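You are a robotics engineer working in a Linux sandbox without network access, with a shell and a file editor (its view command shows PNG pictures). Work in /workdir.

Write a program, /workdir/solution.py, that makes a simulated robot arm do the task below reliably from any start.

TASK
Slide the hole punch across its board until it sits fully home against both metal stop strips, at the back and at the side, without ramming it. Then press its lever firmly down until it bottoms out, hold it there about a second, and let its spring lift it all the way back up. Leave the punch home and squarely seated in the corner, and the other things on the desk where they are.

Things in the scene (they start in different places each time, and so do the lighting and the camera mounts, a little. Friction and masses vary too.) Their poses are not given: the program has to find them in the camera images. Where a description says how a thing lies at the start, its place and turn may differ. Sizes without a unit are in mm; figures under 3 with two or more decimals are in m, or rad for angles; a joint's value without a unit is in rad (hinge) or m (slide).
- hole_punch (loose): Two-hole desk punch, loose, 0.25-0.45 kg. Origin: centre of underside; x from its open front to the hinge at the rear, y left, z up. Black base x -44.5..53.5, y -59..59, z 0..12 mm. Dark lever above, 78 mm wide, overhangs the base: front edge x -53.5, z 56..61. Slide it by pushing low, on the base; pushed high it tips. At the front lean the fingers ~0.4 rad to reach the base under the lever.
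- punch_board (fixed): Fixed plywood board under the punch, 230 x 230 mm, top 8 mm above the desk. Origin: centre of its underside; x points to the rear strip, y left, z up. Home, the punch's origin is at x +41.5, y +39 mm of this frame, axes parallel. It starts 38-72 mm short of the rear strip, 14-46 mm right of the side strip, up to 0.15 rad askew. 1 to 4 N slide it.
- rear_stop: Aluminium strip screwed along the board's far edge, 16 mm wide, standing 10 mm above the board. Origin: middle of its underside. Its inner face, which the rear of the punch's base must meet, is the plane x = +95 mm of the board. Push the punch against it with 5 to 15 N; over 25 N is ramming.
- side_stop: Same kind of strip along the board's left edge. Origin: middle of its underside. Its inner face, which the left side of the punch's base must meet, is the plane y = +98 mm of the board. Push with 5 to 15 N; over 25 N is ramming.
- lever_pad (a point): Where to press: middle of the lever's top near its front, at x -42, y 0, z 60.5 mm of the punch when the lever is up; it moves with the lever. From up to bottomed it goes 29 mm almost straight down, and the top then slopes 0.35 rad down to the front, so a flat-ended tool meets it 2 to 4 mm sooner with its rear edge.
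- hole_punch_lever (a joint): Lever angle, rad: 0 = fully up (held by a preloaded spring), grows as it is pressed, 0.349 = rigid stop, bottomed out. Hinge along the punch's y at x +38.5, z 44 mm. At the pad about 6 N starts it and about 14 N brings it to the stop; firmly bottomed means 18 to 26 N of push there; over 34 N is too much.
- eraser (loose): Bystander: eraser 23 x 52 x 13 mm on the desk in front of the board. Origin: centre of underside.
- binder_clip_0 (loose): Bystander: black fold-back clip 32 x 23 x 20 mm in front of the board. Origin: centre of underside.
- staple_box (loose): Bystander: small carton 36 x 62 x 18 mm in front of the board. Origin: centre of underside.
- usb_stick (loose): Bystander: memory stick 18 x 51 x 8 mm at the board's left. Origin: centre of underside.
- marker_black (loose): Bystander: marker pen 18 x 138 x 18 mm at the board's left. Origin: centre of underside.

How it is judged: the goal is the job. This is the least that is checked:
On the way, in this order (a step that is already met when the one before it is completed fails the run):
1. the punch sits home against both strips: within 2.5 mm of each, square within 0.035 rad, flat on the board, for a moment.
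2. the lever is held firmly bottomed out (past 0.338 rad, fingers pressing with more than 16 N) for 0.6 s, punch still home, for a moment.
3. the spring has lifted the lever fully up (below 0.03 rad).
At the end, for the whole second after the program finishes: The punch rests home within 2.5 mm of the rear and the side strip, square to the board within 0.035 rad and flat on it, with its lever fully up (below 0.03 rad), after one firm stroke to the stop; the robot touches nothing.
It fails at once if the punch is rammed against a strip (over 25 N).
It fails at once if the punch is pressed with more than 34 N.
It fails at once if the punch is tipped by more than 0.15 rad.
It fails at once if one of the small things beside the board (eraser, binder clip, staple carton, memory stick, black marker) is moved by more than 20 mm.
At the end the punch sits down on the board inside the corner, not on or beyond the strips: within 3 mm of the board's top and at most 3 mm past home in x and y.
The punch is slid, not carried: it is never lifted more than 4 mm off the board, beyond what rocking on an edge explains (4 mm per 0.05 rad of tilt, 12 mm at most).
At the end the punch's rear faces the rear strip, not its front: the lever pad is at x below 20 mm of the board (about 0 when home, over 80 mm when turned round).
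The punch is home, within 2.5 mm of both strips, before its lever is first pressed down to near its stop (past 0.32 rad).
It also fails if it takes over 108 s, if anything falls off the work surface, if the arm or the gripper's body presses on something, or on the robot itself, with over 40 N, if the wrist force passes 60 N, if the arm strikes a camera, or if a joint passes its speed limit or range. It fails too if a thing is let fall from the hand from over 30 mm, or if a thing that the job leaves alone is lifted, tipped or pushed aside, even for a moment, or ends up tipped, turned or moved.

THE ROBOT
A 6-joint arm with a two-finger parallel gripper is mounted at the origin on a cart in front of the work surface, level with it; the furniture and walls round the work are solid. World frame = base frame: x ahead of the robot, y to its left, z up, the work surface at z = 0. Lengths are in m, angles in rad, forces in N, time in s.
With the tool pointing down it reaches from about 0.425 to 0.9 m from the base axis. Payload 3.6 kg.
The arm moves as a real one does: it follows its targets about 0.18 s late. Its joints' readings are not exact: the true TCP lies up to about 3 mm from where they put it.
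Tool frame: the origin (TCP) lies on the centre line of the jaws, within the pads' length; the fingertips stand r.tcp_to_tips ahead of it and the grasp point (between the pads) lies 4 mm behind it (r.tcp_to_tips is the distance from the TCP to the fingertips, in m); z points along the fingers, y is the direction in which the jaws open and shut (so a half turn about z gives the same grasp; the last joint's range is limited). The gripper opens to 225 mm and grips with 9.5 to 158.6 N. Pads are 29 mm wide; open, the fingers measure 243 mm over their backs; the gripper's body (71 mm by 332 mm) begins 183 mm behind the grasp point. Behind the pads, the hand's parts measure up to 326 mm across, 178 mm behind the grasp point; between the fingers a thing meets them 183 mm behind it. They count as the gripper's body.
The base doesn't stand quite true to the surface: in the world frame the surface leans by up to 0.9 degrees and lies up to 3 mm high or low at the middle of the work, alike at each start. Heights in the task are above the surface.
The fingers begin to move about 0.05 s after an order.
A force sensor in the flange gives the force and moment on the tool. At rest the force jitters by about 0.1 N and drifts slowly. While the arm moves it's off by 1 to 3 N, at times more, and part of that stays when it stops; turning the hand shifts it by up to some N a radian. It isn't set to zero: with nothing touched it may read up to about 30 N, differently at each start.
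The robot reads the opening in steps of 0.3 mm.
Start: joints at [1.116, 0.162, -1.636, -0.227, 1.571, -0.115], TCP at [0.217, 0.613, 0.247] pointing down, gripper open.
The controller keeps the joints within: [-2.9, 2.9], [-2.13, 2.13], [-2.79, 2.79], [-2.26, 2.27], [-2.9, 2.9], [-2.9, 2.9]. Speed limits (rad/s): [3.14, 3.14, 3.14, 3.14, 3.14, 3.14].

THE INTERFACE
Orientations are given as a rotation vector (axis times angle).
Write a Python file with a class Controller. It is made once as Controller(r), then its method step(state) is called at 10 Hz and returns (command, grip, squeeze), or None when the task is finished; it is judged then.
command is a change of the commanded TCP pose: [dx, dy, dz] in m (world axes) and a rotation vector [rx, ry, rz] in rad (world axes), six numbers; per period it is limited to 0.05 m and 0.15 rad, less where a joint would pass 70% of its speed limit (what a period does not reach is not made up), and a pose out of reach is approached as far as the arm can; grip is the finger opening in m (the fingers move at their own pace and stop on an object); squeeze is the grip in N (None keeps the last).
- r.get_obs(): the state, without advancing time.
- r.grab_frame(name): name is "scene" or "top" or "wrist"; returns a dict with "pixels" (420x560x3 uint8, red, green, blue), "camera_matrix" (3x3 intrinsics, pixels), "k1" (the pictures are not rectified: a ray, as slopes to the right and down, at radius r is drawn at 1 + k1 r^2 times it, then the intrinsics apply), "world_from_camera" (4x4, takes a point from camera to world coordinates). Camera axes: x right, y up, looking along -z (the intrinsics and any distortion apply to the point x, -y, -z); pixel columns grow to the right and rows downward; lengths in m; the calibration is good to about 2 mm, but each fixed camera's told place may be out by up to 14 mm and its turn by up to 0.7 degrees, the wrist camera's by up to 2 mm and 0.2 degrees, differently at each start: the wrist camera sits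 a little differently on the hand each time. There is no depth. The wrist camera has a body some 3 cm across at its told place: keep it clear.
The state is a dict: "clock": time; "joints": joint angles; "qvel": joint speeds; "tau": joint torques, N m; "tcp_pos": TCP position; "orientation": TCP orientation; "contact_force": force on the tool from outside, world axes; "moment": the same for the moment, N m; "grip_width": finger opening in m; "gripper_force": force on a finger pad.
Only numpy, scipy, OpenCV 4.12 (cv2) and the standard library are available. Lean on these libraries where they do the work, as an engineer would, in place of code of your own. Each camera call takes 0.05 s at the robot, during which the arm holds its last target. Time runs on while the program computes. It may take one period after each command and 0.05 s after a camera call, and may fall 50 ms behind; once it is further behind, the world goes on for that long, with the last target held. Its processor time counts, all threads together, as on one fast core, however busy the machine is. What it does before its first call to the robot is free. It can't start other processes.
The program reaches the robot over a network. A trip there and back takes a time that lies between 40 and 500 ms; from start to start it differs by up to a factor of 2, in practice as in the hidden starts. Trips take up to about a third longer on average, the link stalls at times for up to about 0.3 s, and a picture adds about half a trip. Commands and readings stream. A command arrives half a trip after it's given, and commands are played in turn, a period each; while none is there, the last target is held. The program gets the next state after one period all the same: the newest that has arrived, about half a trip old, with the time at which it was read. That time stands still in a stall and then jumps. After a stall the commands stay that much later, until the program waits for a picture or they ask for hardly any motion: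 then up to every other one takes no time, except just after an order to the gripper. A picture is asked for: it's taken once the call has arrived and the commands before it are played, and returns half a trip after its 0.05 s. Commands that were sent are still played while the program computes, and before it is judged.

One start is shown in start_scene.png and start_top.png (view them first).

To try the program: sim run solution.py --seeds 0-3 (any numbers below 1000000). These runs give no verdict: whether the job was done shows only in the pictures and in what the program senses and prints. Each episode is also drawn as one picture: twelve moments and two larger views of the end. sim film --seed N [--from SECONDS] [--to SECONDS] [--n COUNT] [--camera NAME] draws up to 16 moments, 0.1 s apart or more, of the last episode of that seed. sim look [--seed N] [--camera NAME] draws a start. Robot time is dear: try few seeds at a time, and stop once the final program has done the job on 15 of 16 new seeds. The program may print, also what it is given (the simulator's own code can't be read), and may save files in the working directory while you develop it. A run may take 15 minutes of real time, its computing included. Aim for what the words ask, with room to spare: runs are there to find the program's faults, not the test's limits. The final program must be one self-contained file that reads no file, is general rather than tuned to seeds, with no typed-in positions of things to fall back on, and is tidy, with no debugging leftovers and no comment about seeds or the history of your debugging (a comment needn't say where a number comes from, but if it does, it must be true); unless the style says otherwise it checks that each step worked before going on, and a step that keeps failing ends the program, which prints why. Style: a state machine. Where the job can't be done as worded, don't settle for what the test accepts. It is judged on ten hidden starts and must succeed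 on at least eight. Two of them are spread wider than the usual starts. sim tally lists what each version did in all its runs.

View /workdir/start_scene.png

View /workdir/start_top.png

```bash
cd /workdir; ls -la; sim --help; sim run --help; sim look --help; nproc; python -V
```

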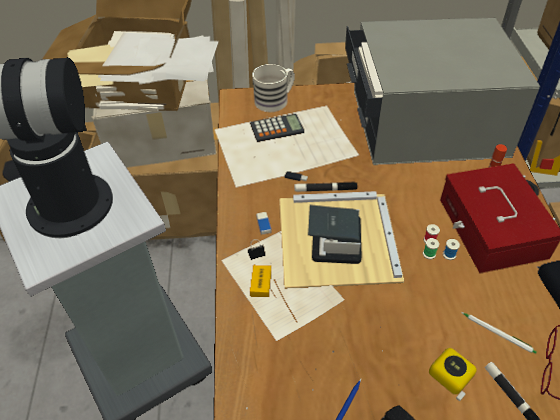

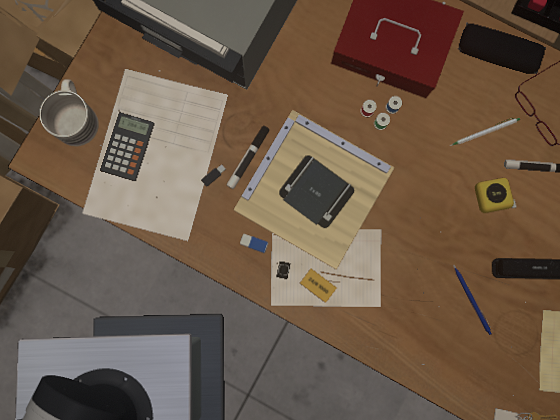

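```text
total 600
drwxr-xr-x  3 agent agent   4096 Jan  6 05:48 .
drwxr-xr-x 23 root  root    4096 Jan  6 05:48 ..
drwxr-xr-x  2 agent agent   4096 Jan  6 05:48 pics
-rw-r--r--  1 agent agent 301025 Jan  1  1970 start_scene.png
-rw-r--r--  1 agent agent 297690 Jan  1  1970 start_top.png
usage: sim [-h] {run,look,film,tally} ...

positional arguments:
  {run,look,film,tally}

options:
  -h, --help            show this help message and exit
usage: sim run [-h] [--seeds SEEDS] [--film] program

positional arguments:
  program

options:
  -h, --help     show this help message and exit
  --seeds SEEDS
  --film
usage: sim look [-h] [--seed SEED] [--camera CAMERA]

options:
  -h, --help       show this help message and exit
  --seed SEED
  --camera CAMERA
4
Python 3.13.15
```

```bash
cd /workdir; for s in 1 2 3 4 5 6; do sim look --seed $s --camera top;  done; sim look --seed 1 --camera wrist; sim look --seed 1; ls pics; sim tally; python -c "import cv2,scipy,numpy;print(cv2.__version__,scipy.__version__,numpy.__version__)"; pip list 2>/dev/null
```

```text
picture: /workdir/pics/look_1.png
picture: /workdir/pics/look_2.png
picture: /workdir/pics/look_3.png
picture: /workdir/pics/look_4.png
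picture: /workdir/pics/look_5.png
picture: /workdir/pics/look_6.png
picture: /workdir/pics/look_7.png
picture: /workdir/pics/look_8.png
look_1.png
look_2.png
look_3.png
look_4.png
look_5.png
look_6.png
look_7.png
look_8.png
no runs yet
4.12.0 1.16.1 2.3.5
```

```bash
cd /workdir; python -c "
import cv2,numpy as np
im=[cv2.imread(f'pics/look_{i}.png') for i in range(1,9)]
print([i.shape for i in im])
im=[cv2.resize(i,(560,420)) for i in im]
im.append(im[0]*0)
cv2.imwrite('m.png',np.vstack([np.hstack(im[i:i+3]) for i in (0,3,6)]))"
```

View /workdir/m.png

```text
[(420, 560, 3), (420, 560, 3), (420, 560, 3), (420, 560, 3), (420, 560, 3), (420, 560, 3), (420, 560, 3), (420, 560, 3)]
```

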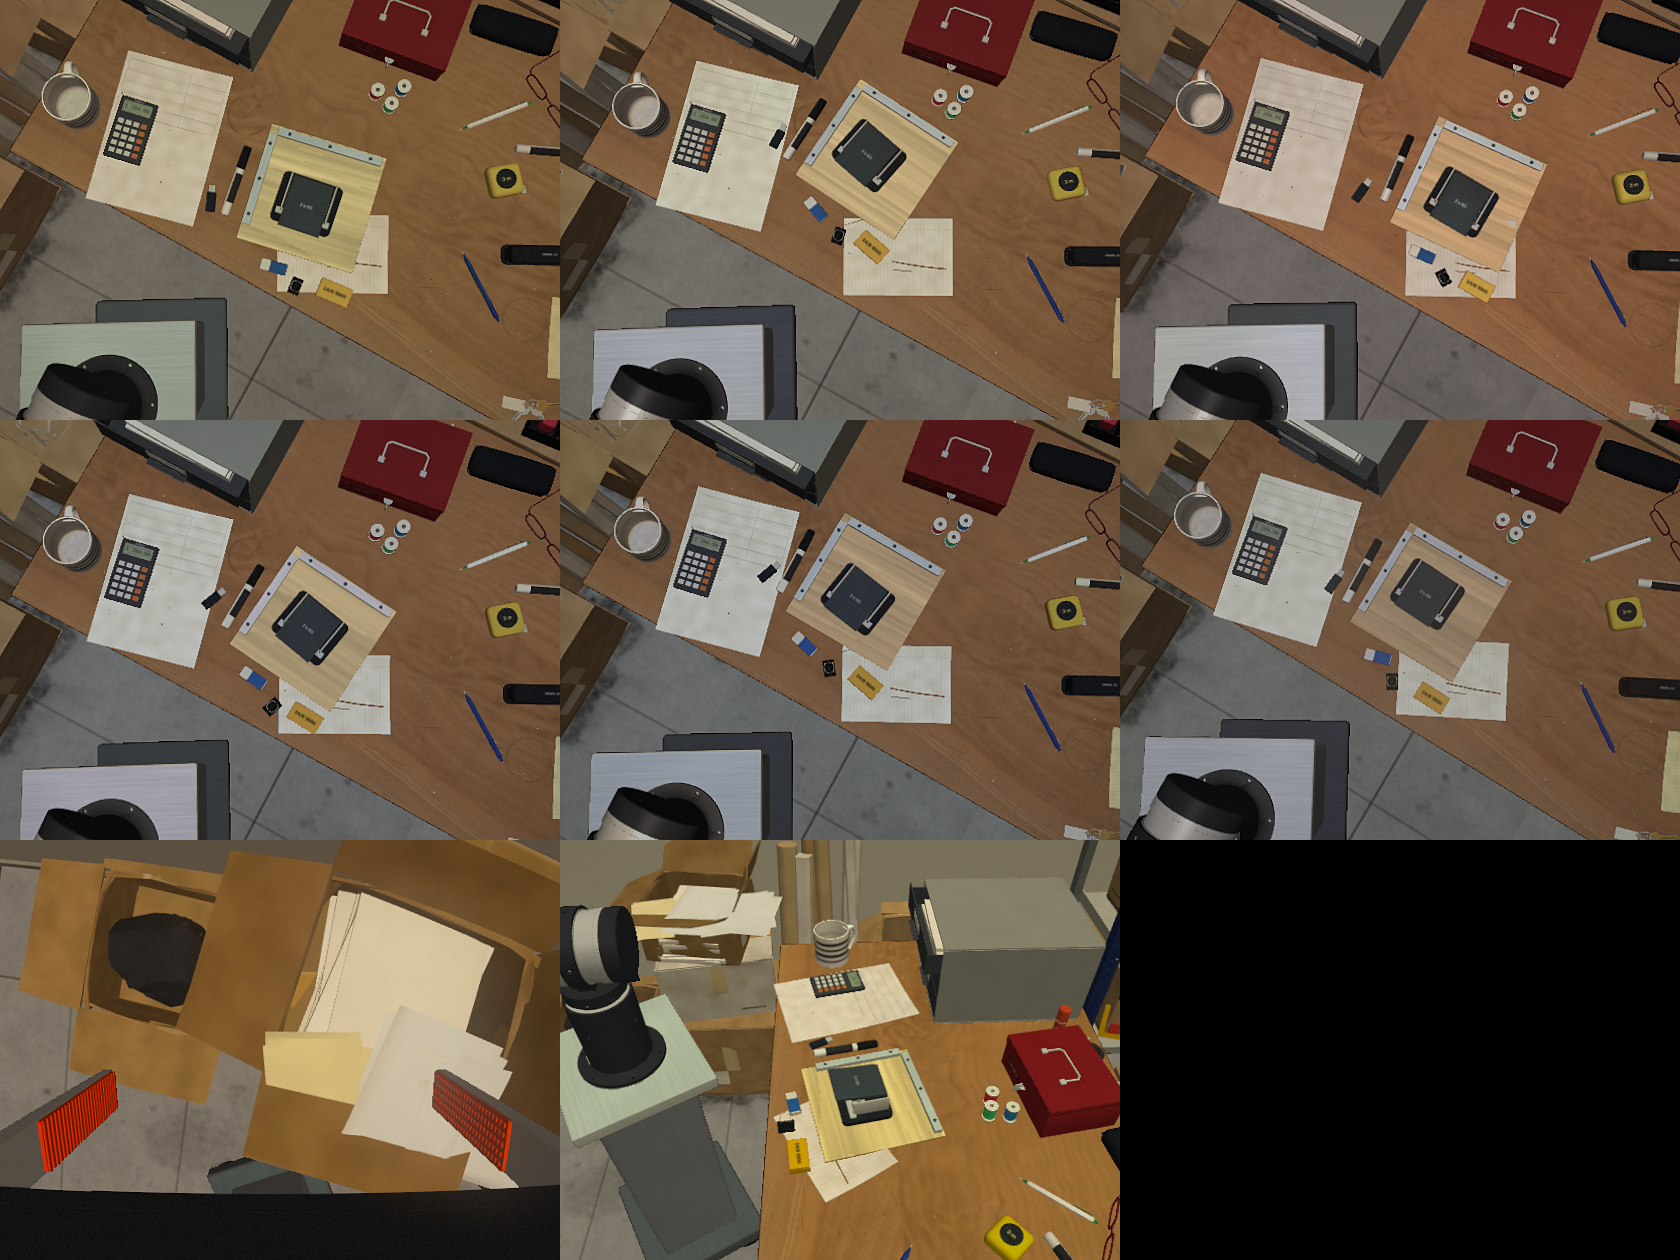

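```bash
cd /workdir; mkdir -p d; cat > e0.py <<'E'
import numpy as np, pickle
class Controller:
    def __init__(s,r):
        s.r=r; s.n=0
        print(r.tcp_to_tips, [a for a in dir(r) if not a.startswith('_')])
        print(r.get_obs())
        f={n:r.grab_frame(n) for n in ('scene','top','wrist')}
        for n in f: print(n,{k:v for k,v in f[n].items() if k!='pixels'})
        pickle.dump((f,r.get_obs()),open('d/e0.pkl','wb'))
    def step(s,st):
        s.n+=1
        print(st['clock'],st['grip_width'],st['contact_force'])
        if s.n>25:
            pickle.dump(s.r.grab_frame('wrist'),open('d/e0b.pkl','wb'))
            return None
        return np.zeros(6),0.0,20
E
sim run e0.py --seeds 0
```

```text
seed 0: ran (5.04 s)
  peaks (forces smoothed over 0.04 s; joint_speed as a share of its limit): {'wrist_N': 0.44, 'joint_speed': 0.0}
  printed:
    0.008 ['Unreachable', 'get_obs', 'grab_frame', 'tcp_to_tips']
    {'clock': 0.0, 'joints': array([ 1.11567189,  0.16183191, -1.63626753, -0.22641696,  1.57079374,
           -0.11535625]), 'qvel': array([ 7.27613032e-04, -7.43358707e-04, -1.90663797e-03, -7.98342375e-04,
           -1.54483329e-03, -4.93874083e-05]), 'tau': array([ 5.72894171e-01, -5.12366109e+01,  4.07250485e+01, -1.10472704e+01,
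            4.92693577e-02,  2.31998853e-03]), 'tcp_pos': array([0.21653776, 0.61260346, 0.24605366]), 'orientation': array([ 2.56468832e+00,  1.81364069e+00, -1.21934375e-03]), 'contact_force': array([  6.84553913,  13.23291419, -22.16996511]), 'moment': array([ 0.32359203, -0.40728264, -0.14163923]), 'gripper_force': 0.0, 'grip_width': 0.224924}
    scene {'camera_matrix': array([[547.85179794,   0.        , 289.03684445],
           [  0.        , 547.85179794, 208.80301512],
           [  0.        ,   0.        ,   1.        ]]), 'k1': -0.07003274504455097, 'world_from_camera': array([[ 0.8412786 ,  0.39821036, -0.36562116, -0.04127862],
           [-0.54022073,  0.59386371, -0.59622769, -0.95768176],
           [-0.0202949 ,  0.69910973,  0.71472632,  0.83853972],
           [ 0.        ,  0.        ,  0.        ,  1.        ]])}
    top {'camera_matrix': array([[721.50256985,   0.        , 274.69567557],
           [  0.        , 721.50256985, 208.85048823],
           [  0.        ,   0.        ,   1.        ]]), 'k1': 0.11837111136982588, 'world_from_camera': array([[-3.03764968e-03,  9.92627738e-01, -1.21164956e-01,
             2.22602271e-01],
           [-9.99995360e-01, -2.98721031e-03,  5.97926760e-04,
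            -2.88369606e-01],
           [ 2.31573480e-04,  1.21166210e-01,  9.92632206e-01,
             1.37711722e+00],
           [ 0.00000000e+00,  0.00000000e+00,  0.00000000e+00,
             1.00000000e+00]])}
    wrist {'camera_matrix': array([[435.04052775,   0.        , 273.71329342],
           [  0.        , 435.04052775, 215.16649424],
           [  0.        ,   0.        ,   1.        ]]), 'k1': -0.12742546226851562, 'world_from_camera': array([[ 0.94276789,  0.32582273,  0.07091016,  0.24425515],
           [-0.33344782,  0.92191383,  0.19719901,  0.69506331],
           [-0.00112114, -0.20955774,  0.97779563,  0.53114148],
           [ 0.        ,  0.        ,  0.        ,  1.        ]])}
    0.8417 0.224924 [  6.9156561   13.17063315 -22.05791784]
    0.9417 0.224924 [  6.75941335  12.97691214 -21.89486745]
    1.0417 0.224924 [  6.80336407  13.20704203 -21.75453084]
    1.1417 0.219384 [  6.70049432  13.25746425 -21.92698638]
    1.2417 0.20691900000000002 [  6.61462611  13.35451632 -21.87575456]
    1.3417 0.19362300000000002 [  6.82930774  13.24505241 -22.03424239]
    1.4417 0.18005000000000002 [  6.52319478  13.26263624 -22.06681279]
    1.5417 0.166477 [  6.79591833  13.26802442 -21.94412948]
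    1.6417 0.153181 [  6.7396881   13.13150575 -21.81513917]
    1.7417 0.139608 [  6.58545518  13.3368733  -21.69522476]
    1.8417 0.126035 [  6.53072592  13.31968934 -21.87841004]
    1.9417 0.112739 [  6.69652002  13.39553334 -21.97934919]
    2.0417 0.099166 [  6.5604263   13.22434515 -21.94075573]
    2.1417 0.085593 [  6.78065023  13.41646397 -21.81988724]
    2.2417 0.07202 [  6.53249032  13.27409676 -21.78355689]
    2.3417 0.058724000000000005 [  6.71665156  13.40244117 -21.92259951]
    2.4417 0.045151000000000004 [  6.54713611  13.41545911 -21.92174547]
    2.5417 0.031578 [  6.52428638  13.31553757 -22.02760472]
    2.6417 0.018005 [  6.57789784  13.47199516 -22.11091731]
    2.7417 0.0047090000000000005 [  6.81414682  13.22090367 -22.03663515]
    2.8417 0.000554 [  7.06703989  13.23752812 -22.01665908]
    2.9417 0.000554 [  7.13934174  13.31420237 -21.94734988]
    3.0417 0.000554 [  6.85247525  13.30200432 -22.00038609]
    3.1417 0.000554 [  7.07126408  13.2833254  -21.9432011 ]
    3.2417 0.000554 [  6.82564108  13.35601519 -22.00482593]
    3.3417 0.000554 [  6.95183831  13.21352528 -21.94444238]
seed 0 drawn, picture: /workdir/pics/film_1_0.png
1 run
```

View /workdir/pics/film_1_0.png

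```bash
cd /workdir; cat > u.py <<'E'
import numpy as np,cv2,pickle
from scipy.spatial.transform import Rotation as Rot
def project(f,P):
    T=f['world_from_camera'];K=f['camera_matrix']
    c=(np.asarray(P,float)-T[:3,3])@T[:3,:3]
    u=np.stack([c[...,0]/-c[...,2],c[...,1]/c[...,2]],-1)
    u=u*(1+f['k1']*(u**2).sum(-1,keepdims=True))
    return u*[K[0,0],K[1,1]]+K[:2,2]
def ortho(f,x0,x1,y0,y1,z,res):
    X,Y=np.meshgrid(np.arange(x1,x0,-res),np.arange(y1,y0,-res),indexing='ij')
    p=project(f,np.stack([X,Y,X*0+z],-1)).astype(np.float32)
    return cv2.remap(f['pixels'],p[...,0],p[...,1],cv2.INTER_CUBIC)
E
python -c "
from u import *
f,o=pickle.load(open('d/e0.pkl','rb'))
R=Rot.from_rotvec(o['orientation']).as_matrix();print(R)
T=f['wrist']['world_from_camera'];print(R.T@(T[:3,3]-o['tcp_pos']),R.T@T[:3,:3])
a=ortho(f['top'],0,.9,-.7,.2,0.008,.001)
w=pickle.load(open('d/e0b.pkl','rb'))['pixels']
cv2.imwrite('m.png',np.hstack([a,cv2.resize(w,(1200,900))])[...,::-1])
"
```

View /workdir/m.png

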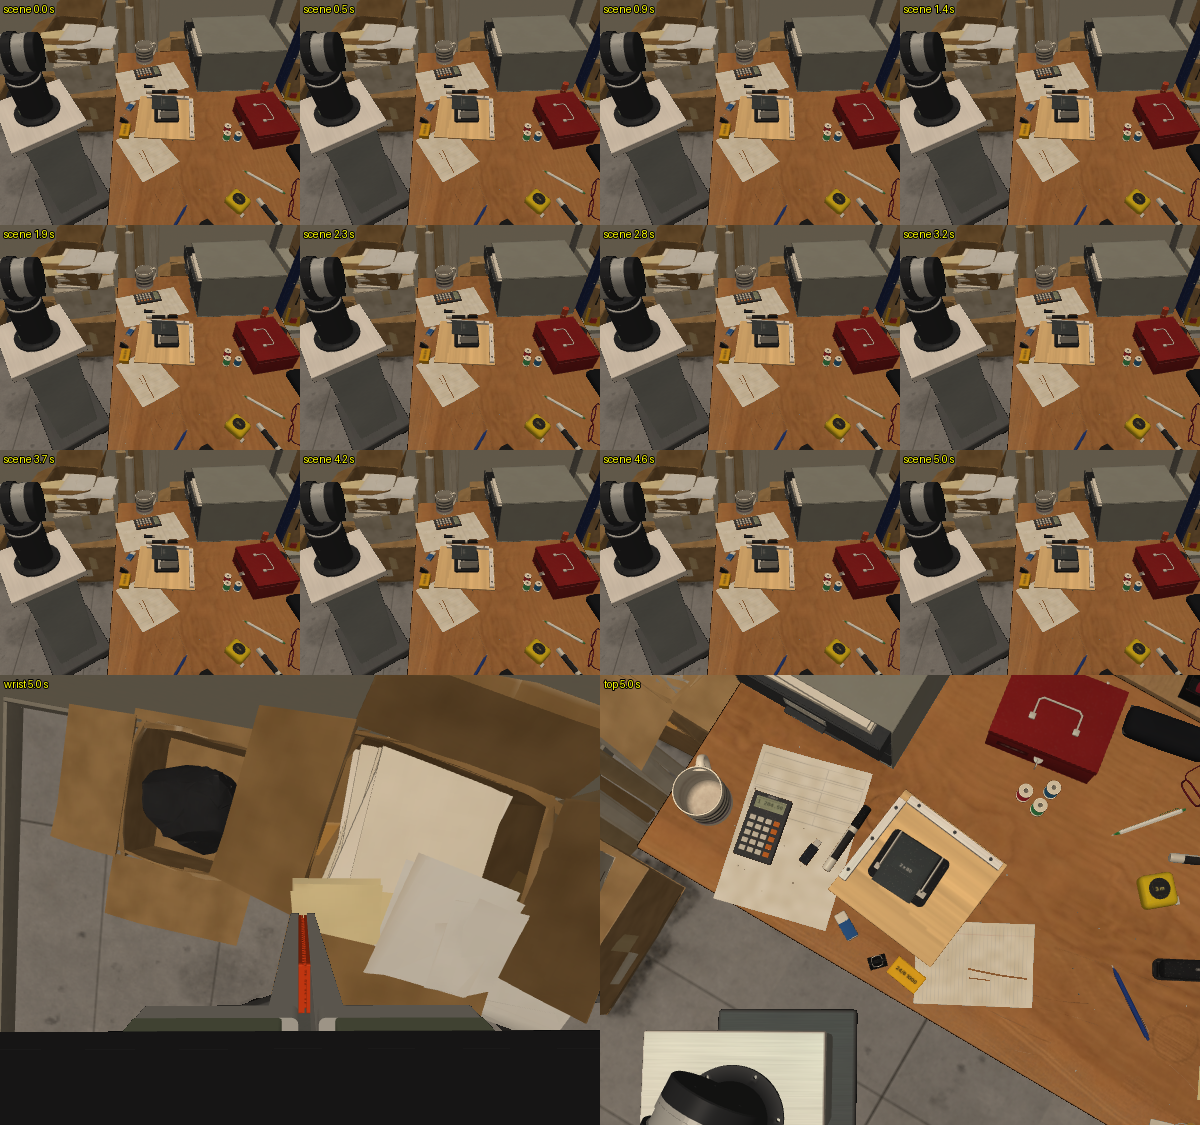

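```text
[[ 3.33297367e-01  9.42821672e-01 -4.00678309e-04]
 [ 9.42821334e-01 -3.33297590e-01 -8.05934257e-04]
 [-8.93397399e-04 -1.09152292e-04 -9.99999595e-01]]
[ 0.08674325 -0.00134567 -0.28517641] [[-1.58660799e-04  9.77983100e-01  2.08684047e-01]
 [ 9.99999475e-01 -5.60476140e-05  1.02295474e-03]
 [ 1.01212869e-03  2.08684100e-01 -9.77982578e-01]]
```

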